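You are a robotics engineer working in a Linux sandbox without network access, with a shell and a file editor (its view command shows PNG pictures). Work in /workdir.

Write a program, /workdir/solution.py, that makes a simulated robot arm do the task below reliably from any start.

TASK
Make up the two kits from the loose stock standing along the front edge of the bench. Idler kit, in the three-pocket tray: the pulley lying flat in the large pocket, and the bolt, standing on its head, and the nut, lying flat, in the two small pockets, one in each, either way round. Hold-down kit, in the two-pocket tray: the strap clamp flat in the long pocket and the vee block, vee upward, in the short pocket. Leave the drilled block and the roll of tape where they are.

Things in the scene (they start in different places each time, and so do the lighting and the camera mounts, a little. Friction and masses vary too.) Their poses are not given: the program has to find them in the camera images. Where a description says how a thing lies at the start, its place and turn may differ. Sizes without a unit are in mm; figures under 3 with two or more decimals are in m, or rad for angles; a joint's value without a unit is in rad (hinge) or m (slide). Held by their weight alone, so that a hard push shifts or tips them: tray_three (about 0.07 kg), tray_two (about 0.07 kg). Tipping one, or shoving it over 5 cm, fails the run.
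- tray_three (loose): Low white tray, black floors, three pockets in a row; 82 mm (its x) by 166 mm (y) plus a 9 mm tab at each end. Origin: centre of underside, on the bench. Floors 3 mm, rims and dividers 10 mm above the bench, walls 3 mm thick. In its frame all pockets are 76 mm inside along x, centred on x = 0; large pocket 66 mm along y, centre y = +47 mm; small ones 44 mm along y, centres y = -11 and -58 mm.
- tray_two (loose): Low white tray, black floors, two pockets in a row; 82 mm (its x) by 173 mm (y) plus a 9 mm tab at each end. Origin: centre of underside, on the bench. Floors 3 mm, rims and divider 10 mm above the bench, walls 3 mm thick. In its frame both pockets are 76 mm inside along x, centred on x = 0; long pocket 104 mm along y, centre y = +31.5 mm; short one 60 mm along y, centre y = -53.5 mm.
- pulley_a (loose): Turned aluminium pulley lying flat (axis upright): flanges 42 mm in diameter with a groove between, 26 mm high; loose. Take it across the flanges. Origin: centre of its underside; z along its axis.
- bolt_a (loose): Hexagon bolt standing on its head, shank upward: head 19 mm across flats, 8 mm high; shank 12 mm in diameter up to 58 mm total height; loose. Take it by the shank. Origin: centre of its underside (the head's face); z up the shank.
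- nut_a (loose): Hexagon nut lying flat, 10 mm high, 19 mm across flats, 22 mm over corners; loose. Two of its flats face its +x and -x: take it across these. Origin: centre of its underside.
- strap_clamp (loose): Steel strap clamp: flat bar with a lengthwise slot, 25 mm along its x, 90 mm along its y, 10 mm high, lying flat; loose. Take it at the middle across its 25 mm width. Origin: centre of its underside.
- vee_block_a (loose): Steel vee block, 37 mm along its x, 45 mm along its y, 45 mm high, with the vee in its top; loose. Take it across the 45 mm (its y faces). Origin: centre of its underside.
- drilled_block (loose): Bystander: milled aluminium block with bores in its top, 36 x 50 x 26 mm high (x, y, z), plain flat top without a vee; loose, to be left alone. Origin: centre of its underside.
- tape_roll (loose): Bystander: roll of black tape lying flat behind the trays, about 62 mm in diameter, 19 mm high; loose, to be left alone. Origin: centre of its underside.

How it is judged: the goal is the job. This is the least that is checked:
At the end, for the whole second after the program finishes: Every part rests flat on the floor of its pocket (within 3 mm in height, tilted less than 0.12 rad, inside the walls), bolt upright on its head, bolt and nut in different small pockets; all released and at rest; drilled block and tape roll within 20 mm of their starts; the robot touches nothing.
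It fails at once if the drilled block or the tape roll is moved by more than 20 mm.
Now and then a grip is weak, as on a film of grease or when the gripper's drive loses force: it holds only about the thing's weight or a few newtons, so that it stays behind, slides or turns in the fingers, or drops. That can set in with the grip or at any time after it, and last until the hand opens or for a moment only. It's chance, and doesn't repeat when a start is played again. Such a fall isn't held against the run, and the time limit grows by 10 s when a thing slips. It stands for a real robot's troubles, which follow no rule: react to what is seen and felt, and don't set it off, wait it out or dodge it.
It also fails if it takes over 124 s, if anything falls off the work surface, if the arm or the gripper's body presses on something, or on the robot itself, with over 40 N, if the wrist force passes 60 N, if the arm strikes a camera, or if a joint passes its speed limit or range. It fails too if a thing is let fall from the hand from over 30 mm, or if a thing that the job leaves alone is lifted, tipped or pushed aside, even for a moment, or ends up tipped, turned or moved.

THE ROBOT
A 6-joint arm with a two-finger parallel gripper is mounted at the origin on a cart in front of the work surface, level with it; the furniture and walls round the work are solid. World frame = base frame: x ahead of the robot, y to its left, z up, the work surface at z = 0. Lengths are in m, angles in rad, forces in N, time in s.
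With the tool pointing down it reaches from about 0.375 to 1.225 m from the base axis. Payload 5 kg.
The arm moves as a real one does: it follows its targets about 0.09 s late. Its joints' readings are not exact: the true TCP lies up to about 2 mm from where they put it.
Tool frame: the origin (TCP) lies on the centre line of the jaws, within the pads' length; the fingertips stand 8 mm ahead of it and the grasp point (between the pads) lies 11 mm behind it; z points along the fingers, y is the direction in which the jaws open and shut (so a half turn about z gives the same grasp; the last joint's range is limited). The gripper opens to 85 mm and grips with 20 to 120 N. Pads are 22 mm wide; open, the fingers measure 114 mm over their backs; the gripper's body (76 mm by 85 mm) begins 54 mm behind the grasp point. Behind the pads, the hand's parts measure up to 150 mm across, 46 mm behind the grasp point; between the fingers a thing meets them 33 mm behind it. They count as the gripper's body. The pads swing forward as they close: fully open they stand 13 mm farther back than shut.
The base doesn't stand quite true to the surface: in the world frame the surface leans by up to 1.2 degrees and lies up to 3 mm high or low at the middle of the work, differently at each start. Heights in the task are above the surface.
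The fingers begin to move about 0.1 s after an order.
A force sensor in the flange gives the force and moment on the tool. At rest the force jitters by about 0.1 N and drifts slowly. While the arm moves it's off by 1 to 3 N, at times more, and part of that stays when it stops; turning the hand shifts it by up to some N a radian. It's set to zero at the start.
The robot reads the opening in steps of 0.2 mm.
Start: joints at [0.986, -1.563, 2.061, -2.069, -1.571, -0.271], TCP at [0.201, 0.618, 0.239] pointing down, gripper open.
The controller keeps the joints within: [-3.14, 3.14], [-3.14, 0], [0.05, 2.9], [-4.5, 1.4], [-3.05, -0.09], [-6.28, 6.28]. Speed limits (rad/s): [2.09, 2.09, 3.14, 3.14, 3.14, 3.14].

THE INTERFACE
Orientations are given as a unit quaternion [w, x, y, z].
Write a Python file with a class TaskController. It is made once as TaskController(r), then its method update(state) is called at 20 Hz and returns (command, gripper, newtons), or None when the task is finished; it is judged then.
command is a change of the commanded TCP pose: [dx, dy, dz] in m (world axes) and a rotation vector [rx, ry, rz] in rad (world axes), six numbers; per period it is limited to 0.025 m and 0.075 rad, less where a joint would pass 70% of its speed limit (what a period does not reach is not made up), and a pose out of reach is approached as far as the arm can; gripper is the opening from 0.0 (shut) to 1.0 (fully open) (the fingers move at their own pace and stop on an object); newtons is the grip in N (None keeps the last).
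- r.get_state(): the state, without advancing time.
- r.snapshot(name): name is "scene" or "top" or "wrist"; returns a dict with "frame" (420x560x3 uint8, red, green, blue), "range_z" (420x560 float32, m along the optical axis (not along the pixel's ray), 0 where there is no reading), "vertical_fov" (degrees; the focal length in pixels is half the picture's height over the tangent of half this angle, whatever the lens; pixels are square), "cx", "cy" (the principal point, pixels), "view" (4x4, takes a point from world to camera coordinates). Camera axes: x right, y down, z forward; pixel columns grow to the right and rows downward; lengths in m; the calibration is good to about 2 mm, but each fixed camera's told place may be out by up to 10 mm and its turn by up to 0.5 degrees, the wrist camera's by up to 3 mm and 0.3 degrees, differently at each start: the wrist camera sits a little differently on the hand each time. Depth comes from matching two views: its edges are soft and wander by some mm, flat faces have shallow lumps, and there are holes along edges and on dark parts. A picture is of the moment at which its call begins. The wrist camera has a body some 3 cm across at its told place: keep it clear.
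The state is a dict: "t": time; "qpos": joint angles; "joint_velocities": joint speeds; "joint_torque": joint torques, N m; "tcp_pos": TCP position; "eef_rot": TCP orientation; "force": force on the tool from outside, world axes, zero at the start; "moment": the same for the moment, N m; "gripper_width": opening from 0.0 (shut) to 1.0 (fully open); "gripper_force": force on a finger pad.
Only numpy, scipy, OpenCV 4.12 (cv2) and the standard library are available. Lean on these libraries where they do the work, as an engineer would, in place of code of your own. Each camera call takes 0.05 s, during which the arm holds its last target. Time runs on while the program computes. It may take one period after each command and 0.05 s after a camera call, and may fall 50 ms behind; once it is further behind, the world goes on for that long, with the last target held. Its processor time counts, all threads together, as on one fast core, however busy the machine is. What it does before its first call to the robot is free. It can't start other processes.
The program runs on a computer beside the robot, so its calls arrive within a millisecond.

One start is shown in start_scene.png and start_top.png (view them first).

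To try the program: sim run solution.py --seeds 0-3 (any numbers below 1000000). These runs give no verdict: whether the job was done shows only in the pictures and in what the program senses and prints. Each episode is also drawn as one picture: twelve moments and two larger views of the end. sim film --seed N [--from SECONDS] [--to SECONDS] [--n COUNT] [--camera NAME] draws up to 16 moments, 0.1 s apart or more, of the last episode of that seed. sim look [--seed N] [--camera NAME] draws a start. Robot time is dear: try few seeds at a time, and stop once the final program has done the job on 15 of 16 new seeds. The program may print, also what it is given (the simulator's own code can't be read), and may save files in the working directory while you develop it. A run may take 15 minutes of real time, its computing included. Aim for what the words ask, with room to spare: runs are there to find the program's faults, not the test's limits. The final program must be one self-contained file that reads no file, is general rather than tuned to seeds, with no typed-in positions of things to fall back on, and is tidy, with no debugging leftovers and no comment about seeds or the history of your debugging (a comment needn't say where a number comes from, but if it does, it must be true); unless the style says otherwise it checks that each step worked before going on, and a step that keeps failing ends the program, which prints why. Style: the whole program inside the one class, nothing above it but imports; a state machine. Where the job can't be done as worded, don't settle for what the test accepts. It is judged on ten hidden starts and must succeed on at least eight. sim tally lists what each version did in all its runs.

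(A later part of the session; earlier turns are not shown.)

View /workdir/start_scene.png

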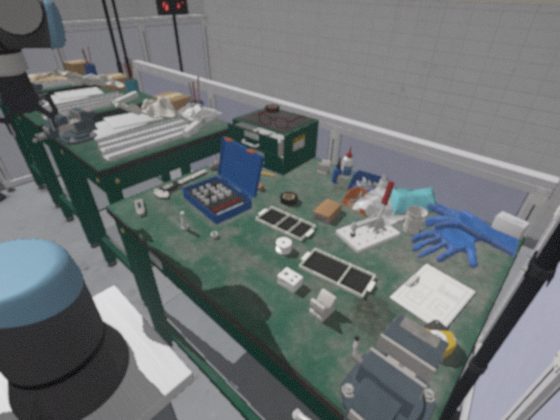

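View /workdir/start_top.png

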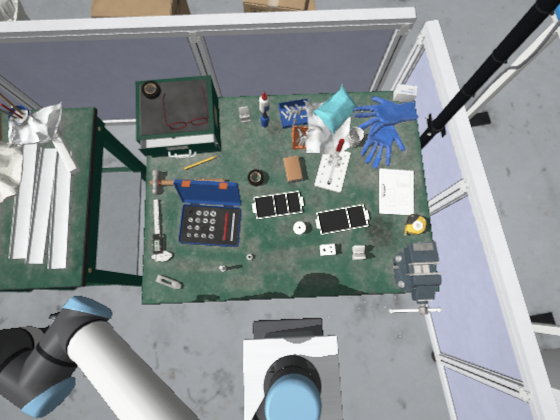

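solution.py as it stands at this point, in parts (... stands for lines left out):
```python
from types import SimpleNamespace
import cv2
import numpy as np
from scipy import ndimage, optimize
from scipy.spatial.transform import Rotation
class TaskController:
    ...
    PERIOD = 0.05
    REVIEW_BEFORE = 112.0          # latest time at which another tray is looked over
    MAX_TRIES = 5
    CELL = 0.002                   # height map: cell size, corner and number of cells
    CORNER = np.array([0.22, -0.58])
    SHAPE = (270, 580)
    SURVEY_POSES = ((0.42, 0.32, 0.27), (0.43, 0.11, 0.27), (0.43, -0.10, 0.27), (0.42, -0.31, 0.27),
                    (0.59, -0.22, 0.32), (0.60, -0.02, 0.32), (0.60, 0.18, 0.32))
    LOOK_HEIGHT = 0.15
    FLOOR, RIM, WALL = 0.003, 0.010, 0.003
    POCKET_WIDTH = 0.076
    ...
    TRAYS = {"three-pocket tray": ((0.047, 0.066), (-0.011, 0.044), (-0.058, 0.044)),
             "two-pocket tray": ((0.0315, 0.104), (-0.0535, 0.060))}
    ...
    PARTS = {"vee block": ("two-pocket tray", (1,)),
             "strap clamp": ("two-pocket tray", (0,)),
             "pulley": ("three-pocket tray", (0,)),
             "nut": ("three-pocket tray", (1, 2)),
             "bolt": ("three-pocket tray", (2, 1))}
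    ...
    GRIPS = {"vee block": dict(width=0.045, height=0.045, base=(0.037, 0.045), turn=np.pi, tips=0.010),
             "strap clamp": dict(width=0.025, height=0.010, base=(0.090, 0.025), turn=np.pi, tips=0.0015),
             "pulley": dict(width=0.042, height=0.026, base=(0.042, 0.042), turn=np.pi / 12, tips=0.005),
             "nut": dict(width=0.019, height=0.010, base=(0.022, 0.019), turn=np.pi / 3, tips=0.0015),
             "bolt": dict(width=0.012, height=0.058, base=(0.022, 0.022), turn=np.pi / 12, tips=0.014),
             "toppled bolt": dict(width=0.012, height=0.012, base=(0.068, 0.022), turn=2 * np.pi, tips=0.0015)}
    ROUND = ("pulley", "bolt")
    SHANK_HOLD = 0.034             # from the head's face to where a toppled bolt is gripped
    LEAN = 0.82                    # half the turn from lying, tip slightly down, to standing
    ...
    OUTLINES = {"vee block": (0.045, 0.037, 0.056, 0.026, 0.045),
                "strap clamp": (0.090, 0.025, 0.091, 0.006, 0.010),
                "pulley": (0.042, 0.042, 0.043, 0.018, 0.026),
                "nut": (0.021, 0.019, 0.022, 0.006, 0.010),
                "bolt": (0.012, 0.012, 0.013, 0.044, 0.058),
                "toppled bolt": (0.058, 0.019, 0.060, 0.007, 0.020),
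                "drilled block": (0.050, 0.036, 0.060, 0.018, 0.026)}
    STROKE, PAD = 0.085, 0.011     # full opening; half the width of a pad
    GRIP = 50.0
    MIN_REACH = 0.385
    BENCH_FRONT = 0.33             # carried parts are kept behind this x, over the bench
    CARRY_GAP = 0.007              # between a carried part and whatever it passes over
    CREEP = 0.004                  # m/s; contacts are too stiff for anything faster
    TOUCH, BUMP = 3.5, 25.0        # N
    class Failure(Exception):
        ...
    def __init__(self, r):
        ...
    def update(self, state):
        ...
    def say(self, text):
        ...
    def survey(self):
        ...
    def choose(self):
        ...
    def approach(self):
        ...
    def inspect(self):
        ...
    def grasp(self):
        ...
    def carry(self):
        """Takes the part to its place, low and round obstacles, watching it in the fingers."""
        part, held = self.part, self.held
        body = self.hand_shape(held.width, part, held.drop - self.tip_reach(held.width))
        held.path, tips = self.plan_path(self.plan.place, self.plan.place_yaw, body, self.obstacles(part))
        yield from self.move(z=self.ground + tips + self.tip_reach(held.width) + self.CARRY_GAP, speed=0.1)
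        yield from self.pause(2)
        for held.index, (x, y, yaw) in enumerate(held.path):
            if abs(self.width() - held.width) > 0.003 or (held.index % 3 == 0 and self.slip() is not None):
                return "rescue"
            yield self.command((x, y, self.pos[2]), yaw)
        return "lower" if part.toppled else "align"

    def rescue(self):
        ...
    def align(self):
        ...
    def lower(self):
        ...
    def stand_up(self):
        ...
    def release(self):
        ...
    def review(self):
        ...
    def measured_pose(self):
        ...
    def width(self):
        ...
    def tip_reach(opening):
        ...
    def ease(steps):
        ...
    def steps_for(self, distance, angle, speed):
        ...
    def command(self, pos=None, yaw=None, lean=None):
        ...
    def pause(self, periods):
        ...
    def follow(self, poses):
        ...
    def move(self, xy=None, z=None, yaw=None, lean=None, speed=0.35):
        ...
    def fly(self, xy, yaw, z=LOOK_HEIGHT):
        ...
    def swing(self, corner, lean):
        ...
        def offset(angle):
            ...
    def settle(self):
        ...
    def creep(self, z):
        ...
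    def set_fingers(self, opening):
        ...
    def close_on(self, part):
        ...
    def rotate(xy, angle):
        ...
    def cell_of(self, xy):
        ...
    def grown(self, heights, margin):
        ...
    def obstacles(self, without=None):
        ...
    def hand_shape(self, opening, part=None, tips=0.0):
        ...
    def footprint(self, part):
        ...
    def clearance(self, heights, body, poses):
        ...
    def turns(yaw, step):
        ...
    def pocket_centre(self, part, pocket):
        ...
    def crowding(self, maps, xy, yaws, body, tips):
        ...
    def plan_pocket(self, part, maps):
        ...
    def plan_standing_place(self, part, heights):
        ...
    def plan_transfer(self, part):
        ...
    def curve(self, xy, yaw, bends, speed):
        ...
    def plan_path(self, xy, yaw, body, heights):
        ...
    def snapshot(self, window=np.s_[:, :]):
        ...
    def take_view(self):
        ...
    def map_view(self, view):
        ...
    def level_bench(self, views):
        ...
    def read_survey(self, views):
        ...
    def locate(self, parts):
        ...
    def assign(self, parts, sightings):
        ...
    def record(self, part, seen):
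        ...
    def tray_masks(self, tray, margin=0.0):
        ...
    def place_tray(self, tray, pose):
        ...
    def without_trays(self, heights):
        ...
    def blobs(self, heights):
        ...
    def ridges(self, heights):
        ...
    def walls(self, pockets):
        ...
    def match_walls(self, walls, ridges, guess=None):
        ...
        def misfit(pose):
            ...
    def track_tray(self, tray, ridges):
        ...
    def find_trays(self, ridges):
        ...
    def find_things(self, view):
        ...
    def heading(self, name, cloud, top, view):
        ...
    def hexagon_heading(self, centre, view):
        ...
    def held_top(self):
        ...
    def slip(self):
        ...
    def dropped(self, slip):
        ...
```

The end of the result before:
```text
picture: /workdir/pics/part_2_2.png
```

```bash
cd /workdir; sed -i 's/held.index % 3 == 0/held.index % 2 == 0/' solution.py; sed -n 1,400p solution.py
```

```bash
cd /workdir; sed -n '401,$p' solution.py; awk 'length>120' solution.py
```

```text
from types import SimpleNamespace

import cv2
import numpy as np
from scipy import ndimage, optimize
from scipy.spatial.transform import Rotation


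class TaskController:
    """Makes up the idler kit and the hold-down kit.

    A state machine: every state is a generator that yields one command per period and returns
    the name of the next state.

        survey    map the bench                       -> choose
        choose    take the next unseated part         -> approach, or review when none is left
        approach  go over the part                    -> inspect
        inspect   measure it from close by            -> grasp, choose (seated), survey (lost)
        grasp     close on it                         -> carry, release (missed)
        carry     take it low to its place            -> align, rescue (slipped)
        rescue    find a place for a slipping part    -> lower, release (dropped)
        align     centre it on the pocket             -> lower
        lower     set it down by touch                -> release, stand_up (toppled bolt)
        stand_up  turn a toppled bolt onto its head   -> inspect
        release   let go and rise                     -> inspect
        review    look over both kits                 -> done, inspect

    Poses are in the bench frame (the world frame levelled to the measured surface). The yaw of
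    the hand is the direction of the tool's x axis, which is square to the jaws' travel.
    """

    PERIOD = 0.05
    REVIEW_BEFORE = 112.0          # latest time at which another tray is looked over
    MAX_TRIES = 5

    CELL = 0.002                   # height map: cell size, corner and number of cells
    CORNER = np.array([0.22, -0.58])
    SHAPE = (270, 580)
    SURVEY_POSES = ((0.42, 0.32, 0.27), (0.43, 0.11, 0.27), (0.43, -0.10, 0.27), (0.42, -0.31, 0.27),
                    (0.59, -0.22, 0.32), (0.60, -0.02, 0.32), (0.60, 0.18, 0.32))
    LOOK_HEIGHT = 0.15

    FLOOR, RIM, WALL = 0.003, 0.010, 0.003
    POCKET_WIDTH = 0.076
    # Pockets as (centre, inside length) along the tray's long axis.
    TRAYS = {"three-pocket tray": ((0.047, 0.066), (-0.011, 0.044), (-0.058, 0.044)),
             "two-pocket tray": ((0.0315, 0.104), (-0.0535, 0.060))}
    # Each part's tray and the pockets it may go in, in the order of work.
    PARTS = {"vee block": ("two-pocket tray", (1,)),
             "strap clamp": ("two-pocket tray", (0,)),
             "pulley": ("three-pocket tray", (0,)),
             "nut": ("three-pocket tray", (1, 2)),
             "bolt": ("three-pocket tray", (2, 1))}
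    # How a thing is gripped: its width and height between the pads, its base (along the pads,
    # across the jaws), the step between equivalent yaws, and the fingertips' height over its base.
    GRIPS = {"vee block": dict(width=0.045, height=0.045, base=(0.037, 0.045), turn=np.pi, tips=0.010),
             "strap clamp": dict(width=0.025, height=0.010, base=(0.090, 0.025), turn=np.pi, tips=0.0015),
             "pulley": dict(width=0.042, height=0.026, base=(0.042, 0.042), turn=np.pi / 12, tips=0.005),
             "nut": dict(width=0.019, height=0.010, base=(0.022, 0.019), turn=np.pi / 3, tips=0.0015),
             "bolt": dict(width=0.012, height=0.058, base=(0.022, 0.022), turn=np.pi / 12, tips=0.014),
             "toppled bolt": dict(width=0.012, height=0.012, base=(0.068, 0.022), turn=2 * np.pi, tips=0.0015)}
    ROUND = ("pulley", "bolt")
    SHANK_HOLD = 0.034             # from the head's face to where a toppled bolt is gripped
    LEAN = 0.82                    # half the turn from lying, tip slightly down, to standing
    # A thing as seen from above: long side, short side and enclosing diameter of its outline,
    # the level at which that outline is taken, and the thing's height.
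    OUTLINES = {"vee block": (0.045, 0.037, 0.056, 0.026, 0.045),
                "strap clamp": (0.090, 0.025, 0.091, 0.006, 0.010),
                "pulley": (0.042, 0.042, 0.043, 0.018, 0.026),
                "nut": (0.021, 0.019, 0.022, 0.006, 0.010),
                "bolt": (0.012, 0.012, 0.013, 0.044, 0.058),
                "toppled bolt": (0.058, 0.019, 0.060, 0.007, 0.020),
                "drilled block": (0.050, 0.036, 0.060, 0.018, 0.026)}

    STROKE, PAD = 0.085, 0.011     # full opening; half the width of a pad
    GRIP = 50.0
    MIN_REACH = 0.385
    BENCH_FRONT = 0.33             # carried parts are kept behind this x, over the bench
    CARRY_GAP = 0.007              # between a carried part and whatever it passes over
    CREEP = 0.004                  # m/s; contacts are too stiff for anything faster
    TOUCH, BUMP = 3.5, 25.0        # N

    class Failure(Exception):
        """A step that cannot be completed."""

    def __init__(self, r):
        cv2.setNumThreads(1)
        self.robot = r
        self.now = r.get_state()
        self.bench_turn, self.bench_origin = Rotation.identity(), np.zeros(3)
        self.sent_pos, self.sent_rot = self.measured_pose()
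        heading = self.sent_rot.apply([1, 0, 0])
        self.pos, self.yaw, self.lean = self.sent_pos.copy(), np.arctan2(heading[1], heading[0]), 0.0
        self.opening = self.STROKE

        self.cells = self.CORNER + (np.indices(self.SHAPE).transpose(1, 2, 0) + 0.5) * self.CELL
        self.clutter = np.zeros(self.SHAPE, np.float32)
        self.ground = 0.0
        self.camera_in_tool = None
        self.trays = {name: SimpleNamespace(name=name, pockets=pockets, pose=None, reviewed=False)
                      for name, pockets in self.TRAYS.items()}
        self.parts = [SimpleNamespace(name=name, tray=self.trays[tray], pockets=pockets, pocket=None,
                                      seen=None, grip=None, toppled=False, tries=0)
                      for name, (tray, pockets) in self.PARTS.items()]
        self.part = self.plan = self.held = self.missing = None
        self.surveys = self.approaches = 0

        self.states = {"survey": self.survey, "choose": self.choose, "approach": self.approach,
                       "inspect": self.inspect, "grasp": self.grasp, "carry": self.carry,
                       "rescue": self.rescue, "align": self.align, "lower": self.lower,
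                       "stand_up": self.stand_up, "release": self.release, "review": self.review}
        self.state = "survey"
        self.routine = self.survey()

    def update(self, state):
        self.now = state
        while self.state != "done":
            try:
                return next(self.routine)
            except StopIteration as finished:
                self.state = finished.value
                if self.state != "done":
                    self.routine = self.states[self.state]()
            except self.Failure as reason:
                self.say(f"giving up in state '{self.state}': {reason}")
                self.state = "done"
        return None

    def say(self, text):
        print(f"[{self.now['t']:5.1f} s] {text}")

    # ------------------------------------------------------------------ states

    def survey(self):
        """Maps the bench with the wrist camera and finds the trays and the parts."""
        self.surveys += 1
        if self.surveys > 4:
            raise self.Failure("the bench has been searched too often")
        self.opening = self.STROKE
        views = []
        for pose in self.SURVEY_POSES:
            if self.pos[2] < self.LOOK_HEIGHT + 0.05:
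                yield from self.move(z=self.LOOK_HEIGHT + 0.07)
            yield from self.move(pose[:2], pose[2], yaw=0.0)
            yield from self.settle()
            views.append(self.take_view())
        missing = self.read_survey(views)
        if missing:
            self.say(f"not found: {', '.join(missing)}")
            if missing == self.missing:
                raise self.Failure(f"cannot find {', '.join(missing)} in a pose fit for the job")
        self.missing = missing
        return "survey" if missing else "choose"

    def choose(self):
        """Takes the first unseated part that the hand has room to reach."""
        yield self.command()
        waiting = [part for part in self.parts if part.pocket is None]
        if not waiting:
            return "review"
        for self.part in waiting:
            self.plan = self.plan_transfer(self.part)
            if self.plan:
                self.approaches = 0
                return "approach"
        raise self.Failure(f"no room for the hand at the {waiting[0].name} or at its pocket")

    def approach(self):
        """Brings the hand over the part, turned and opened as planned."""
        self.approaches += 1
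        if self.approaches > self.MAX_TRIES:
            raise self.Failure(f"the {self.part.name} is never where it was last seen")
        self.opening = self.plan.opening
        yield from self.fly(self.part.seen.xy, self.plan.yaw)
        return "inspect"

    def inspect(self):
        """Measures the part from close by; it is either seated or gets picked up."""
        part = self.part
        yield from self.settle()
        if part not in self.locate([part]):
            self.say(f"the {part.name} is not in sight")
            return "survey"
        if part.pocket is not None:
            self.say(f"the {part.name} is seated")
            return "choose"
        self.plan = self.plan_transfer(part)
        if not self.plan:
            return "choose"
        if np.linalg.norm(part.seen.xy - self.pos[:2]) > 0.03 or abs(self.plan.yaw - self.yaw) > 0.6:
            return "approach"
        return "grasp"

    def grasp(self):
        """Goes down round the part, closes, and checks the width that the fingers stop at."""
        part, plan, grip = self.part, self.plan, self.part.grip
        part.tries += 1
        if part.tries > self.MAX_TRIES:
            raise self.Failure(f"the {part.name} is not seated after {self.MAX_TRIES} tries")
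        self.approaches = 0
        for tray in self.trays.values():
            tray.reviewed = False
        self.opening = plan.opening
        goal = self.ground + plan.tips + self.tip_reach(grip.width)
        swing = self.tip_reach(grip.width) - self.tip_reach(plan.opening)
        safe = max(goal, self.ground + plan.risk + 0.005 + self.tip_reach(plan.opening))
        yield from self.move(part.seen.xy, yaw=plan.yaw)
        yield from self.move(z=safe, speed=0.2)
        yield from self.settle()
        # A thin part leaves no room for an error in height, so the fingers feel for the surface.
        feel = 0.007 + swing if grip.height < 0.015 else 0.0
        if (yield from self.creep(goal - feel)) or feel:
            yield from self.move(z=self.pos[2] + swing + 0.001)
        if not (yield from self.close_on(part)):
            return "release"
        self.held = SimpleNamespace(width=self.width(), top=None, path=None, index=0,
                                    drop=self.pos[2] - self.ground - part.seen.support)
        self.held.top = self.held_top()
        return "carry"

    def carry(self):
        """Takes the part to its place, low and round obstacles, watching it in the fingers."""
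        part, held = self.part, self.held
        body = self.hand_shape(held.width, part, held.drop - self.tip_reach(held.width))
        held.path, tips = self.plan_path(self.plan.place, self.plan.place_yaw, body, self.obstacles(part))
        yield from self.move(z=self.ground + tips + self.tip_reach(held.width) + self.CARRY_GAP, speed=0.1)
        yield from self.pause(2)
        for held.index, (x, y, yaw) in enumerate(held.path):
            if abs(self.width() - held.width) > 0.003 or (held.index % 2 == 0 and self.slip() is not None):
                return "rescue"
            yield self.command((x, y, self.pos[2]), yaw)
        return "lower" if part.toppled else "align"

    def rescue(self):
        """Puts a slipping part down at the nearest clear place, to be gripped afresh."""
        part, held = self.part, self.held
        yield from self.set_fingers(0.0)
        slip = max(self.slip() or 0.0, 0.0)
        if self.dropped(slip):
            return "release"
        self.say(f"the {part.name} has shifted in the fingers ({slip * 1000:.0f} mm down)")
        body = self.hand_shape(held.width + 0.010, part, part.grip.tips)
        needed = self.clearance(self.grown(self.obstacles(part), 0.004), body, held.path)
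        clear = needed <= part.grip.tips + self.FLOOR + 0.001
        clear[[0, -1]] = True
        stop = held.path[min(np.flatnonzero(clear), key=lambda index: abs(index - held.index))]
        if not clear[held.index]:
            yield from self.move(z=self.pos[2] + slip, speed=0.1)
            yield from self.move(stop[:2], yaw=stop[2], speed=0.15)
        return "lower"

    def align(self):
        """Finds the tray again from just above it and centres the part on its pocket."""
        yield from self.settle()
        self.locate([])
        askew = (self.part.tray.pose[2] - self.yaw + np.pi / 2) % np.pi - np.pi / 2
        yield from self.move(self.pocket_centre(self.part, self.plan.pocket),
                             yaw=None if self.part.name in self.ROUND else self.yaw + askew)
        return "lower"

    def lower(self):
        """Lowers the part until it is felt to stand."""
        slip = max(self.slip() or 0.0, 0.0)
        if self.dropped(slip):
            return "release"
        rest = self.ground + self.held.drop + slip
        safe = rest + self.RIM + 0.005
        if self.pos[2] > safe:
            yield from self.move(z=safe, speed=0.1)
        yield from self.settle()
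        if not (yield from self.creep(rest - 0.003)):
            self.say(f"felt no firm contact under the {self.part.name}")
        at_place = np.linalg.norm(self.pos[:2] - self.plan.place) < 0.003
        return "stand_up" if self.part.toppled and at_place else "release"

    def stand_up(self):
        """Grips the lying bolt with the hand leaning, then leans it as far the other way."""
        width = self.part.grip.width
        corner = np.r_[self.pos[:2], self.pos[2] - self.tip_reach(width) + 0.003]
        yield from self.set_fingers(width + 0.014)
        yield from self.swing(corner, self.LEAN)
        yield from self.settle()
        start = self.pos[2]
        yield from self.creep(start - (corner[2] - self.ground) - 0.005)
        corner[2] += self.pos[2] - start + 0.001
        yield from self.swing(corner, self.LEAN)
        if (yield from self.close_on(self.part)):
            yield from self.swing(corner + (0, 0, self.SHANK_HOLD + 0.014), self.LEAN)
            yield from self.swing(corner + (0, 0, self.SHANK_HOLD + 0.014), -self.LEAN)
            yield from self.swing(corner + (0, 0, self.SHANK_HOLD + 0.007), -self.LEAN)
            yield from self.settle()
            if not (yield from self.creep(self.pos[2] - 0.016)):
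                self.say("felt no firm contact under the bolt's head")
        yield from self.set_fingers(width + 0.028)
        yield from self.move(z=self.pos[2] + 0.07, speed=0.15)
        yield from self.move(corner[:2], self.LOOK_HEIGHT, lean=0.0)
        return "inspect"

    def release(self):
        """Lets go and rises to where the part can be seen."""
        opening = self.width() + 0.009
        yield from self.set_fingers(opening)
        if self.width() < opening - 0.004:
            raise self.Failure("the fingers do not open")
        yield from self.move(z=self.pos[2] + 0.015, speed=0.08)
        yield from self.fly(self.pos[:2], self.yaw)
        return "inspect"

    def review(self):
        """Looks over the finished kits, in case one part has disturbed another."""
        self.opening = self.STROKE
        for tray in sorted(self.trays.values(), key=lambda t: np.linalg.norm(t.pose[:2] - self.pos[:2])):
            if tray.reviewed or self.now["t"] > self.REVIEW_BEFORE:
                continue
            kit = [part for part in self.parts if part.tray is tray]
            yield from self.fly(tray.pose[:2], self.yaw, self.LOOK_HEIGHT + 0.08)
            yield from self.settle()
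            found = self.locate(kit)
            tray.reviewed = True
            for self.part in kit:
                if self.part not in found or self.part.pocket is None:
                    self.say(f"the {self.part.name} needs another look")
                    self.part.pocket = None
                    yield from self.fly(self.part.seen.xy, self.yaw)
                    return "inspect"
        self.say("both kits are made up")
        return "done"

    # ------------------------------------------------------------------ motion

    def measured_pose(self):
        return np.array(self.now["tcp_pos"]), Rotation.from_quat(self.now["eef_rot"], scalar_first=True)

    def width(self):
        return self.now["gripper_width"] * self.STROKE

    @staticmethod
    def tip_reach(opening):
        """How far the fingertips stand ahead of the TCP; they swing on an arc."""
        return np.sqrt(0.057 ** 2 - (opening / 2 - 0.006) ** 2) - 0.0487

    @staticmethod
    def ease(steps):
        share = np.arange(1, steps + 1) / steps
        return share * share * (3 - 2 * share)

    def steps_for(self, distance, angle, speed):
        return max(int(np.ceil(1.5 * max(distance / speed, abs(angle) / 1.3) / self.PERIOD)), 3)

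    def command(self, pos=None, yaw=None, lean=None):
        """The command for one period that puts the target at the given pose."""
        self.pos = self.pos if pos is None else np.array(pos, float)
        self.yaw = self.yaw if yaw is None else yaw
        self.lean = self.lean if lean is None else lean
        pos = self.bench_turn.apply(self.pos) + self.bench_origin
        rot = self.bench_turn * Rotation.from_euler("ZXY", [self.yaw, np.pi, self.lean])
        change = np.r_[pos - self.sent_pos, (rot * self.sent_rot.inv()).as_rotvec()]
        self.sent_pos, self.sent_rot = pos, rot
        return change, min(self.opening / self.STROKE, 1.0), self.GRIP

    def pause(self, periods):
        for _ in range(periods):
            yield self.command()

    def follow(self, poses):
        """Runs through (x, y, z, yaw, lean) rows, one a period, and stops on a collision."""
        force = np.array(self.now["force"])
        for pose in poses:
            if np.linalg.norm(self.now["force"] - force) > self.BUMP:
                raise self.Failure("the hand has run into something")
            yield self.command(pose[:3], pose[3], pose[4])

    def move(self, xy=None, z=None, yaw=None, lean=None, speed=0.35):
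        """A straight move; whatever is not given stays as it is."""
        start = np.r_[self.pos, self.yaw, self.lean]
        goal = start.copy()
        for index, value in ((slice(0, 2), xy), (2, z), (3, yaw), (4, lean)):
            if value is not None:
                goal[index] = value
        change = goal - start
        steps = self.steps_for(np.linalg.norm(change[:3]), np.linalg.norm(change[3:]), speed)
        yield from self.follow(start + self.ease(steps)[:, None] * change)

    def fly(self, xy, yaw, z=LOOK_HEIGHT):
        """Takes the empty hand to a pose above the bench, over whatever is in the way."""
        path = self.curve(xy, yaw, (0.0, 0.0), 0.4)
        tips = self.clearance(self.grown(self.obstacles(), 0.015), self.hand_shape(self.STROKE), path)
        needed = tips + 0.025
        z, cruise = max(z, needed[-1]), max(z, needed.max())
        if self.pos[2] < cruise - 0.001:
            yield from self.move(z=cruise)
        if np.abs(path[-1] - np.r_[self.pos[:2], self.yaw]).max() > 1e-4:
            heights = self.pos[2] + self.ease(len(path)) * (cruise - self.pos[2])
            yield from self.follow(np.c_[path[:, :2], heights, path[:, 2], np.zeros(len(path))])
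        if self.pos[2] > z + 0.001:
            yield from self.move(z=z)

    def swing(self, corner, lean):
        """Moves the pads' corner that is farthest from the camera to a point, and leans the hand."""
        def offset(angle):
```

```text
            turn = Rotation.from_euler("ZXY", [self.yaw, np.pi, angle])
            return turn.apply([-self.PAD, 0, self.tip_reach(self.part.grip.width)])

        start, first = self.pos + offset(self.lean), self.lean
        shares = self.ease(self.steps_for(np.linalg.norm(corner - start), lean - first, 0.1))
        leans = first + shares * (lean - first)
        yield from self.follow([np.r_[start + share * (corner - start) - offset(angle), self.yaw, angle]
                                for share, angle in zip(shares, leans)])

    def settle(self):
        """Waits until the arm stands at its target, sending again any motion that was cut short."""
        for period in range(1, 41):
            yield self.command()
            pos, rot = self.measured_pose()
            if np.abs(self.now["joint_velocities"]).max() < 0.012:
                if np.linalg.norm(pos - self.sent_pos) < 0.0006 and (rot * self.sent_rot.inv()).magnitude() < 0.004:
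                    return
                if period % 8 == 0:
                    self.sent_pos, self.sent_rot = pos, rot
        raise self.Failure("the arm does not reach its target")

    def creep(self, z):
        """Goes slowly down to z at most; returns whether it touched something on the way."""
        rest = self.now["force"][2]
        while self.pos[2] > z + 1e-6:
            yield self.command((*self.pos[:2], max(self.pos[2] - self.CREEP * self.PERIOD, z)))
            if self.now["force"][2] - rest > self.TOUCH:
                yield self.command(self.pos + [0, 0, 0.0006])
                yield from self.pause(2)
                return True
        return False

    def set_fingers(self, opening):
        """Orders an opening and waits until the fingers stand still."""
        self.opening = opening
        widths = []
        while len(widths) < 6 or (np.ptp(widths[-3:]) > 0.0003 and len(widths) < 40):
            yield self.command()
            widths.append(self.width())

    def close_on(self, part):
        """Shuts the fingers; returns whether they stopped at the part's width."""
        yield from self.set_fingers(0.0)
        if -0.005 < self.width() - part.grip.width < 0.004:
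            return True
        self.say(f"the fingers closed to {self.width() * 1000:.0f} mm, not on the {part.name}")
        return False

    # ------------------------------------------------------------------ planning

    @staticmethod
    def rotate(xy, angle):
        cos, sin = np.cos(angle), np.sin(angle)
        return np.stack([cos * xy[..., 0] - sin * xy[..., 1], sin * xy[..., 0] + cos * xy[..., 1]], -1)

    def cell_of(self, xy):
        index = ((xy - self.CORNER) / self.CELL).astype(int)
        return index[..., 0].clip(0, self.SHAPE[0] - 1), index[..., 1].clip(0, self.SHAPE[1] - 1)

    def grown(self, heights, margin):
        side = 2 * round(margin / self.CELL) + 1
        return cv2.dilate(heights, cv2.getStructuringElement(cv2.MORPH_ELLIPSE, (side, side)))

    def obstacles(self, without=None):
        """Height map of everything on the bench, leaving out one part."""
        heights = self.clutter.copy()
        for tray in self.trays.values():
            heights = np.maximum(heights, tray.heights)
        for part in self.parts:
            if part is not without:
                heights = np.maximum(heights, part.seen.heights)
        return heights

    def hand_shape(self, opening, part=None, tips=0.0):
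        """Points on the underside of the hand and of a held part: x, y, height above the tips."""
        half = opening / 2
        boxes = [(-0.011, 0.011, half, half + 0.0075, 0.0),          # pads
                 (-0.011, 0.011, half, half + 0.015, 0.005),         # finger backs
                 (-0.016, 0.016, half, half + 0.032, 0.039),         # links
                 (-0.021, 0.021, 0.0, 0.075, 0.048),                 # knuckles
                 (-0.043, 0.043, 0.0, 0.043, 0.058),                 # body
                 (0.0, 0.106, 0.0, 0.030, 0.112),                    # camera
                 (-0.060, 0.060, 0.0, 0.060, 0.150)]                 # wrist
        points = []
        for x0, x1, y0, y1, height in boxes:
            step = 0.004 if height < 0.03 else 0.007
            x, y = np.meshgrid(np.linspace(x0, x1, int((x1 - x0) / step) + 2),
                               np.linspace(y0, y1, int((y1 - y0) / step) + 2))
            points += [np.c_[x.ravel(), side * y.ravel(), np.full(x.size, height)] for side in (1, -1)]
        if part:
            outline = self.footprint(part)
            points.append(np.c_[outline, np.full(len(outline), -tips)])
        return np.vstack(points)

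    def footprint(self, part):
        """Points covering the part's underside, in the frame of the hand that holds it."""
        size = np.array(part.grip.base)
        x, y = np.meshgrid(*(np.linspace(-1, 1, int(side / 0.004) + 2) for side in size))
        points = np.c_[x.ravel(), y.ravel()]
        if part.seen.name in self.ROUND + ("nut",):
            points /= np.maximum(np.linalg.norm(points, axis=1, keepdims=True), 1.0)
        return points * size / 2

    def clearance(self, heights, body, poses):
        """The lowest fingertip height at which the body clears the map, for (x, y, yaw) rows."""
        xy = poses[:, None, :2] + self.rotate(body[None, :, :2], poses[:, 2:3])
        return (heights[self.cell_of(xy)] - body[:, 2]).max(axis=1)

    @staticmethod
    def turns(yaw, step):
        """All yaws equivalent to the given one that keep the last joint well within range."""
        yaws = yaw % step + step * np.arange(-30, 30)
        return yaws[np.abs(yaws) < 3.5]

    def pocket_centre(self, part, pocket):
        tray = part.tray
        return tray.pose[:2] + self.rotate(np.array([tray.pockets[pocket][0], 0.0]), tray.pose[2])

    def crowding(self, maps, xy, yaws, body, tips):
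        """For each yaw: the fingertip height needed on each map, and a cost for tight margins."""
        poses = np.c_[np.tile(xy, (len(yaws), 1)), yaws]
        needed = np.array([self.clearance(heights, body, poses) for heights in maps])
        return needed, np.array([40, 12, 4, 1.5]) @ ((needed - tips) / 0.010).clip(0, 1)

    def plan_pocket(self, part, maps):
        """The part's free pocket, its centre, and the yaws and costs of setting the part in it."""
        kit = [other for other in self.parts if other is not part and other.tray is part.tray]
        pocket = min(part.pockets, key=lambda index: sum(
            np.linalg.norm(other.seen.xy - self.pocket_centre(part, index)) < 0.03 for other in kit))
        place, tips = self.pocket_centre(part, pocket), self.FLOOR + part.grip.tips
        yaws = self.turns(part.tray.pose[2], part.grip.turn if part.name in self.ROUND else np.pi)
        needed, costs = self.crowding(maps, place, yaws, self.hand_shape(part.grip.width + 0.006), tips)
        return pocket, place, yaws, np.where(needed[0] > tips + 0.003, np.inf, costs)

    def plan_standing_place(self, part, heights):
        """The nearest bare spot, mid-bench, with room to lean the hand both ways round the base."""
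        hand = self.hand_shape(part.grip.width + 0.028)[::3]
        x, y, up = np.vstack([hand + (self.PAD, 0, rise) for rise in np.arange(0, 0.19, 0.015)]).T
        body = np.vstack([np.c_[x * np.cos(lean) - up * np.sin(lean), y, x * np.sin(lean) + up * np.cos(lean) + lift]
                          for lean, lift in ((self.LEAN, 0.0), (-self.LEAN, self.SHANK_HOLD - 0.005))]
                         + [self.hand_shape(part.grip.width + 0.014, part)])
        spots = np.mgrid[0.40:0.57:0.02, -0.14:0.15:0.02].reshape(2, -1).T
        for spot in sorted(spots, key=lambda spot: np.linalg.norm(spot - part.seen.xy)):
            yaws = np.arctan2(spot[1], spot[0]) + np.array([np.pi / 2, -np.pi / 2])
            free = self.clearance(heights, body, np.c_[[spot, spot], yaws]) < 0.001
            if free.any():
                break
        return None, spot, yaws, np.where(free, 0.0, np.inf)

    def plan_transfer(self, part):
        """Chooses where the part goes, and the hand's turn and opening; None if there is no room."""
        heights, grip = self.obstacles(part), part.grip
        maps = [self.grown(heights, margin) for margin in (0.002, 0.004, 0.008, 0.014)]
        pocket, place, place_yaws, place_costs = (self.plan_standing_place(part, maps[2]) if part.toppled
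                                                  else self.plan_pocket(part, maps))
        tips = part.seen.support + grip.tips
        highest = max(tips + 0.002, part.seen.top - (0.011 if part.toppled else 0.4 * grip.height))
        yaws = self.turns(part.seen.yaw, grip.turn)
        plans = []
        for play, penalty in ((0.024, 0.0), (0.012, 2.5)):
            opening = grip.width + play
            needed, costs = self.crowding(maps, part.seen.xy, yaws, self.hand_shape(opening), tips)
            costs[needed[0] > highest] = np.inf
            total = ((costs + penalty + 0.5 * np.abs(yaws - self.yaw) + 0.1 * np.abs(yaws))[:, None]
                     + place_costs + 0.4 * np.abs(place_yaws - yaws[:, None]))
            pick, put = np.unravel_index(total.argmin(), total.shape)
            plans.append(SimpleNamespace(cost=total.min(), opening=opening, yaw=yaws[pick],
                                         tips=max(tips, needed[0, pick] + 0.001), risk=needed[2, pick],
                                         pocket=pocket, place=place, place_yaw=place_yaws[put]))
        best = min(plans, key=lambda plan: plan.cost)
        return best if np.isfinite(best.cost) else None

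    def curve(self, xy, yaw, bends, speed):
        """A Bezier path from here to a pose, within reach: one (x, y, yaw) row a period."""
        start, line = self.pos[:2], xy - self.pos[:2]
        side = self.rotate(line, np.pi / 2) / max(np.linalg.norm(line), 1e-6)
        u = np.linspace(0, 1, 60)[:, None]
        points = start + u * line + 3 * u * (1 - u) * ((1 - u) * bends[0] + u * bends[1]) * side
        points[:, 0] = np.maximum(points[:, 0], min(self.BENCH_FRONT, start[0], xy[0]))
        nearest = min(self.MIN_REACH, np.linalg.norm(start), np.linalg.norm(xy))
        points *= np.maximum(nearest / np.linalg.norm(points, axis=1, keepdims=True), 1.0)
        along = np.r_[0, np.cumsum(np.linalg.norm(np.diff(points, axis=0), axis=1))]
        share = self.ease(self.steps_for(along[-1], yaw - self.yaw, speed))
        x, y = (np.interp(share * along[-1], along, points[:, axis]) for axis in (0, 1))
        return np.c_[x, y, self.yaw + share * (yaw - self.yaw)]

    def plan_path(self, xy, yaw, body, heights):
        """A short, low path that does not pass over things, and the fingertip height it needs."""
        heights = self.grown(heights, 0.014)
        lowest = self.RIM - body[:, 2].min()
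        offsets = (0.0, 0.04, -0.04, 0.09, -0.09, 0.16, -0.16, 0.26, -0.26)
        best = (np.inf, None, None)
        for bends in sorted(((a, b) for a in offsets for b in offsets), key=np.linalg.norm):
            detour = 0.03 * np.linalg.norm(bends)
            if lowest + detour >= best[0]:
                break
            path = self.curve(xy, yaw, bends, 0.25)
            tips = max(self.clearance(heights, body, path).max(), lowest)
            cost = tips + detour + 0.02 * (heights[self.cell_of(path[:, :2])].max() > self.RIM + 0.001)
            if cost < best[0]:
                best = (cost, path, tips)
        return best[1:]

    # ------------------------------------------------------------------ vision

    def snapshot(self, window=np.s_[:, :]):
        """A wrist picture, with a window's points in the camera frame and which of them to trust."""
        shot = self.robot.snapshot("wrist")
        depth = cv2.medianBlur(np.ascontiguousarray(shot["range_z"][window]), 5)
        focal = float(len(shot["frame"]) / 2 / np.tan(np.radians(shot["vertical_fov"]) / 2))
        rows, cols = (index[window] for index in np.indices(shot["range_z"].shape, np.float32))
        pixel = depth / focal
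        points = cv2.merge([(cols - float(shot["cx"])) * pixel, (rows - float(shot["cy"])) * pixel, depth])
        # Soft depth edges look like surfaces that run along the line of sight.
        slope = cv2.magnitude(cv2.Sobel(depth, cv2.CV_32F, 1, 0), cv2.Sobel(depth, cv2.CV_32F, 0, 1)) / 8
        lens = np.array([[focal, 0, shot["cx"]], [0, focal, shot["cy"]], [0, 0, 1]])
        return SimpleNamespace(points=points, sound=(depth > 0) & (slope < 3.0 * pixel), lens=lens,
                               extrinsic=shot["view"], frame=shot["frame"])

    def take_view(self):
        """A picture taken at rest, with its points in the world frame and the hand left out."""
        view = self.snapshot()
        camera = np.linalg.inv(view.extrinsic)
        pos, rot = self.measured_pose()
        self.camera_in_tool = rot.inv().as_matrix() @ np.c_[camera[:3, :3], camera[:3, 3] - pos]
        tool = cv2.transform(view.points, self.camera_in_tool)
        hand = (view.points[..., 2] > 0) & (tool[..., 2] < 0.010) & (tool[..., 0] < 0.03)
        keep = view.sound & (cv2.dilate(hand.astype(np.uint8), np.ones((11, 11), np.uint8)) == 0)
        _, labels, stats, _ = cv2.connectedComponentsWithStats(keep.astype(np.uint8), connectivity=4)
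        keep &= stats[labels, cv2.CC_STAT_AREA] >= 12
        if keep.mean() < 0.1:
            raise self.Failure("the wrist camera gives no depth")
        view.world = cv2.transform(view.points, camera[:3])[keep]
        return view

    def map_view(self, view):
        """Adds the view's height map and its cloud, measured from the surface as it shows it."""
        turn = self.bench_turn.inv().as_matrix()
        cloud = cv2.transform(view.world[None], np.c_[turn, -turn @ self.bench_origin])[0]
        (x, y, z), low, high = cloud.T, self.CORNER, self.cells[-1, -1]
        cloud = cloud[(x > low[0]) & (x < high[0]) & (y > low[1]) & (y < high[1]) & (z > -0.01)]
        bare = cloud[::11][cloud[::11, 2] < 0.006]
        for tray in self.trays.values():
            if tray.pose is not None:
                bare = bare[tray.limit[self.cell_of(bare[:, :2])] == 0]
        if len(bare) > 200:
            self.ground = float(np.median(bare[:, 2]))
        cloud[:, 2] -= self.ground
        covered = np.zeros(self.SHAPE, np.uint8)
        covered[self.cell_of(cloud[:, :2])] = 1
        sideways = cv2.transform(self.cells, view.extrinsic[:2, (0, 1, 3)])
        view.off_axis = np.where(self.grown(covered, 0.002), np.hypot(sideways[..., 0], sideways[..., 1]), 1.0)
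        view.cloud, view.ground = cloud[cloud[:, 2] > 0.001], self.ground
        view.heights = np.zeros(self.SHAPE, np.float32)
        np.maximum.at(view.heights, self.cell_of(view.cloud[:, :2]), view.cloud[:, 2])
        return view

    def level_bench(self, views):
        """Fits the bench frame to the surface."""
        points = np.vstack([view.world[::97] for view in views])
        points = points[np.abs(points[:, 2]) < 0.02].astype(float)
< truncated lines 262-265 >
...e = optimize.least_squares(lambda p: terms @ p - points[:, 2], plane, lambda p: terms.copy(),
                                           loss="cauchy", f_scale=scale).x
        self.bench_turn = Rotation.from_rotvec([plane[1], -plane[0], 0.0])
        self.bench_origin = np.array([0.0, 0.0, plane[2]])
        self.pos = self.bench_turn.inv().apply(self.sent_pos - self.bench_origin)

    def read_survey(self, views):
        """Builds the map from the survey's views; returns the names of the things not found."""
        self.level_bench(views)
        heights = np.max([self.map_view(view).heights for view in views], axis=0)
        sharpest = np.argmin([view.off_axis for view in views], axis=0)
        ridges = self.ridges(np.choose(sharpest, [view.heights for view in views]))
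        known = all(tray.pose is not None and self.track_tray(tray, ridges) for tray in self.trays.values())
        if not known and not self.find_trays(ridges):
            return ["the trays"]
        loose = self.without_trays(heights)
        labels, areas = self.blobs(loose)
        # A piece of some large thing may look like a part from a single side.
        sightings = [seen for view in views for seen in self.find_things(view)
                     if areas[labels[seen.heights > 0]].max() < 0.006]
        found = self.assign(self.parts, sightings)
        taken = sum((part.seen.heights for part in found), np.zeros(self.SHAPE, np.float32))
        self.clutter = np.where((loose > 0.004) & (self.grown(taken, 0.014) == 0), heights, 0)
        return [part.name for part in self.parts if part not in found]

    def locate(self, parts):
        """Takes a close look, updates the nearby trays and returns those of the parts it saw."""
        view = self.map_view(self.take_view())
        for tray in self.trays.values():
            if np.linalg.norm(tray.pose[:2] - self.pos[:2]) < 0.12:
                self.track_tray(tray, self.ridges(view.heights))
        sightings = self.find_things(view) if parts else []
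        return self.assign(parts, [seen for seen in sightings if self.clutter[seen.heights > 0].mean() < 0.003])

    def assign(self, parts, sightings):
        """Gives each part its best sighting; returns the parts that had one."""
        found = []
        for part in parts:
            matches = [seen for seen in sightings if seen.name.endswith(part.name)]
            if matches:
                self.record(part, min(matches, key=lambda seen: seen.doubt))
                found.append(part)
        return found

    def record(self, part, seen):
        """Notes where a part is, and the pocket if it sits properly in one of its own."""
        part.seen, part.grip = seen, SimpleNamespace(**self.GRIPS[seen.name])
        part.toppled, part.pocket, tray = seen.name != part.name, None, part.tray
        if part.toppled or seen.top > self.FLOOR + part.grip.height + 0.003:
            return
        outline = self.rotate(seen.xy + self.rotate(self.footprint(part), seen.yaw) - tray.pose[:2], -tray.pose[2])
        taken = [other.pocket for other in self.parts if other.tray is tray]
        for index in part.pockets:
            centre, length = tray.pockets[index]
            beyond = (np.abs(outline - [centre, 0]) - [length / 2, self.POCKET_WIDTH / 2]).max()
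            if index not in taken and beyond < 0.002:
                part.pocket = index

    def tray_masks(self, tray, margin=0.0):
        """Which cells are on the tray's floors, and which on its rims, dividers and tabs."""
        local = self.rotate(self.cells - tray.pose[:2], -tray.pose[2])
        along, across = local[..., 0], np.abs(local[..., 1])
        end = tray.pockets[0][0] + tray.pockets[0][1] / 2 + self.WALL + margin
        body = (np.abs(along) < end) & (across < self.POCKET_WIDTH / 2 + self.WALL + margin)
        tabs = (np.abs(along) < end + 0.009) & (across < 0.018 + margin)
        floor = np.zeros(self.SHAPE, bool)
        for centre, length in tray.pockets:
            floor |= (np.abs(along - centre) < length / 2 - margin) & (across < self.POCKET_WIDTH / 2 - margin)
        return floor, (body | tabs) & ~floor

    def place_tray(self, tray, pose):
        """Notes a tray's pose, its height map, and the height above which a point is not the tray."""
        tray.pose = pose
        floor, rim = self.tray_masks(tray)
        tray.heights = (floor * self.FLOOR + rim * self.RIM).astype(np.float32)
        floor, rim = self.tray_masks(tray, 0.004)
        tray.limit = (floor * (self.FLOOR + 0.005) + rim * (self.RIM + 0.0015)).astype(np.float32)

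    def without_trays(self, heights):
        for tray in self.trays.values():
            heights = np.where(heights > tray.limit, heights, 0)
        return heights

    def blobs(self, heights):
        """Labels the raised patches of a height map; returns the labels and each one's area."""
        raised = cv2.morphologyEx((heights > 0.005).astype(np.uint8), cv2.MORPH_CLOSE, np.ones((3, 3), np.uint8))
        _, labels, stats, _ = cv2.connectedComponentsWithStats(raised)
        return labels, np.r_[0, stats[1:, cv2.CC_STAT_AREA]] * self.CELL ** 2

    def ridges(self, heights):
        """How much each cell of a height map looks like the top of a tray wall."""
        ridges = cv2.morphologyEx(heights, cv2.MORPH_TOPHAT, np.ones((7, 7), np.uint8))
        ridges = np.where(heights < self.RIM + 0.003, ((ridges - 0.001) / 0.004).clip(0, 1), 0)
        return cv2.GaussianBlur(ridges.astype(np.float32), (0, 0), 0.8)

    def walls(self, pockets):
        """Points along the middle of the walls round a row of pockets."""
        side = (self.POCKET_WIDTH + self.WALL) / 2
        cross = [centre + (length + self.WALL) / 2 for centre, length in pockets]
        cross.append(-cross[0])
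        return np.array([(a, b) for a in cross for b in np.arange(-side, side, self.CELL)]
                        + [(a, b) for a in np.arange(cross[-1], cross[0], self.CELL) for b in (side, -side)])

    def match_walls(self, walls, ridges, guess=None):
        """Fits walls to ridges, near a guessed pose or anywhere; returns the score and the pose."""
        reach, shift = 50, 18
        if guess is None:
            first, area, yaws = np.full(2, reach), ridges, np.radians(np.arange(0, 180, 3))
        else:
            first, side = np.maximum(np.array(self.cell_of(guess[:2])) - shift, 0), 2 * (reach + shift) + 1
            area = np.pad(ridges, reach)[first[0]:first[0] + side, first[1]:first[1] + side]
            yaws = guess[2] + np.radians(np.arange(-21, 22, 3))
        best, start = -1.0, None
        for yaw in yaws:
            template = np.zeros((2 * reach + 1,) * 2, np.float32)
            template[tuple(np.round(self.rotate(walls, yaw) / self.CELL + reach).astype(int).T)] = 1
            _, score, _, (col, row) = cv2.minMaxLoc(cv2.matchTemplate(area, template / template.sum(), cv2.TM_CCORR))
            if score > best:
                best, start = score, np.r_[self.CORNER + (first + (row, col) + 0.5) * self.CELL, yaw]

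        def misfit(pose):
            index = (pose[:2] + self.rotate(walls, pose[2]) - self.CORNER) / self.CELL - 0.5
            return -ndimage.map_coordinates(ridges, index.T, order=1).mean()

        simplex = start + np.vstack([np.zeros(3), np.diag([0.001, 0.001, 0.015])])
        fit = optimize.minimize(misfit, start, method="Nelder-Mead",
                                options=dict(initial_simplex=simplex, xatol=2e-4, fatol=1e-3))
        return -fit.fun, fit.x

    def track_tray(self, tray, ridges):
        """Refits a known tray; a partial view may correct its pose, but only a good one move it."""
        score, pose = self.match_walls(self.walls(tray.pockets), ridges, tray.pose)
        close = np.linalg.norm(pose[:2] - tray.pose[:2]) < 0.008 and abs(pose[2] - tray.pose[2]) < 0.05
        if score < (0.15 if close else 0.3):
            return False
        self.place_tray(tray, pose)
        return True

    def find_trays(self, ridges):
        """Finds two tray outlines, then tells them apart, and their ends, by the dividers."""
        outline, rest, fits = self.walls([(0.0, 0.1635)]), ridges, []
        for _ in self.trays:
            spot = self.match_walls(outline, rest)[1]
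            rest = rest * (np.abs(self.rotate(self.cells - spot[:2], -spot[2])) > (0.095, 0.047)).any(axis=2)
            fits.append([max((self.match_walls(self.walls(tray.pockets), ridges, spot + (0, 0, flip))
                              for flip in (0, np.pi)), key=lambda fit: fit[0]) for tray in self.trays.values()])
        pair = max((fits[0][0], fits[1][1]), (fits[1][0], fits[0][1]), key=lambda two: two[0][0] + two[1][0])
        if min(score for score, _ in pair) < 0.3:
            return False
        for tray, (_, pose) in zip(self.trays.values(), pair):
            self.place_tray(tray, pose)
        return True

    def find_things(self, view):
        """Names and measures the free-standing things in a view."""
        loose = self.without_trays(view.heights)
        labels, areas = self.blobs(loose)
        cell = self.cell_of(view.cloud[:, :2])
        above = (view.cloud[:, 2] > 0.005) & (loose[cell] > 0.005)
        points, owner = view.cloud[above], labels[cell][above]
        trays = sum(tray.heights for tray in self.trays.values())

        sightings = []
        for label in np.flatnonzero((areas > 2e-5) & (areas < 4e-3)):
            blob, cloud = labels == label, points[owner == label]
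            support = self.FLOOR if (trays[blob] > 0).mean() > 0.5 else 0.0
            propped = self.RIM if trays[blob].max() > self.FLOOR + 0.001 else 0.0
            top = float(np.percentile(cloud[:, 2], 97))
            errors = {}
            for name, (long, short, diameter, level, height) in self.OUTLINES.items():
                upper = np.ascontiguousarray(cloud[cloud[:, 2] > support + level, :2])
                if len(upper) < 12 or areas[label] > long * short + 0.0012:
                    continue
                sides = sorted(cv2.minAreaRect(upper)[1], reverse=True)
                circle = cv2.minEnclosingCircle(upper * 1000)[1] / 500
                excess = top - support - height
                errors[name] = np.linalg.norm([sides[0] - long, sides[1] - short, circle - diameter,
                                               1.5 * (excess - np.clip(excess, 0, propped))])
            name = min(errors, key=errors.get, default=None)
            if name is None or errors[name] > 0.013:
                continue
            upper = cloud[cloud[:, 2] > support + self.OUTLINES[name][3]]
            yaw = self.heading(name, upper, top, view)
            if yaw is None:
                continue
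            middle = np.percentile(self.rotate(upper[:, :2], -yaw), [1, 99], axis=0).mean(0)
            if name == "toppled bolt":
                middle[0] -= self.SHANK_HOLD - self.OUTLINES[name][0] / 2
            sightings.append(SimpleNamespace(name=name, xy=self.rotate(middle, yaw), yaw=yaw, top=top, support=support,
                                             doubt=errors[name] + 0.03 * view.off_axis[blob].min(),
                                             heights=np.where(blob, view.heights, 0)))
        return sightings

    def heading(self, name, cloud, top, view):
        """The yaw at which the hand grips the thing; None for a vee block whose vee is not on top."""
        centre = np.array(cv2.minAreaRect(cloud[:, :2].astype(np.float32))[0])
        offsets = cloud[:, :2] - centre
        axis = np.linalg.eigh(np.cov(offsets.T))[1][:, 1]
        lengthwise = np.arctan2(axis[1], axis[0])
        if name == "strap clamp":
            return lengthwise
        if name == "toppled bolt":
            # The yaw points to the head, which is the wider and higher end.
            along, across = self.rotate(offsets, -lengthwise).T
            front, back = (np.ptp(across[end]) + cloud[end, 2].max()
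                           for end in (along > along.max() - 0.009, along < along.min() + 0.009))
            return lengthwise if front > back else lengthwise + np.pi
        if name == "vee block":
            # The surface curves across the groove and is straight along it.
            inner = np.linalg.norm(offsets, axis=1) < 0.016
            x, y = offsets[inner].T
            fit = np.linalg.lstsq(np.c_[x * x, x * y, y * y, x, y, np.ones_like(x)], cloud[inner, 2], rcond=None)[0]
            curvature, axes = np.linalg.eigh([[fit[0], fit[1] / 2], [fit[1] / 2, fit[2]]])
            return np.arctan2(axes[1, 0], axes[0, 0]) if curvature[1] > 20 else None
        if name == "nut":
            return self.hexagon_heading(np.r_[centre, top + view.ground], view)
        return 0.0

    def hexagon_heading(self, centre, view):
        """The direction of the nut's flats, from the edges in the colour picture."""
        centre_in_world = self.bench_turn.apply(centre) + self.bench_origin
        x, y = np.mgrid[-40:41, -40:41] * 0.0004
        world = centre_in_world + np.dstack([x, y, 0 * x]) @ self.bench_turn.as_matrix().T
        pixels = (world @ view.extrinsic[:3, :3].T + view.extrinsic[:3, 3]) @ view.lens.T
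        patch = cv2.remap(view.frame.min(axis=2).astype(np.float32),
                          (pixels[..., :2] / pixels[..., 2:]).astype(np.float32), None, cv2.INTER_CUBIC)
        along_x, along_y = np.gradient(cv2.GaussianBlur(patch, (0, 0), 1.0))
        edges = (along_x + 1j * along_y)[np.abs(np.hypot(x, y) - 0.0105) < 0.003]
        return np.angle(np.sum(np.abs(edges) ** 2 * np.exp(6j * np.angle(edges)))) / 6 + np.pi / 2

    def held_top(self):
        """Where the top of the held part is in the tool frame, as (x, z); None if it is not seen."""
        shot = self.snapshot(np.s_[120:, 200:420])
        points = cv2.transform(shot.points, self.camera_in_tool)[shot.sound]
        grip = self.part.grip
        points = points[(np.abs(points[:, 0]) < grip.base[0] / 2 + 0.015)
                        & (np.abs(points[:, 1]) < grip.width / 2 - 0.002)
                        & (points[:, 2] > self.held.drop - grip.height - 0.012)]
        if len(points) <= 300:
            return None
        z = np.partition(points[:, 2], 300)[300]
        return np.array([np.median(points[points[:, 2] < z + 0.006, 0]), z])

    def slip(self):
        """How far the part has slid down the fingers; None while it sits as it was gripped."""
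        top = self.held_top()
        if top is None or self.held.top is None:
            return None
        shift, slide = top - self.held.top
        return slide if abs(slide) > 0.004 or (self.part.seen.name == "bolt" and abs(shift) > 0.005) else None

    def dropped(self, slip):
        """Whether the part has left the fingers, by their width or by how far it has slid."""
        gone = self.width() < 0.004 or slip > self.part.grip.height + 0.003
        if gone:
            self.say(f"the {self.part.name} has dropped")
        return gone
```

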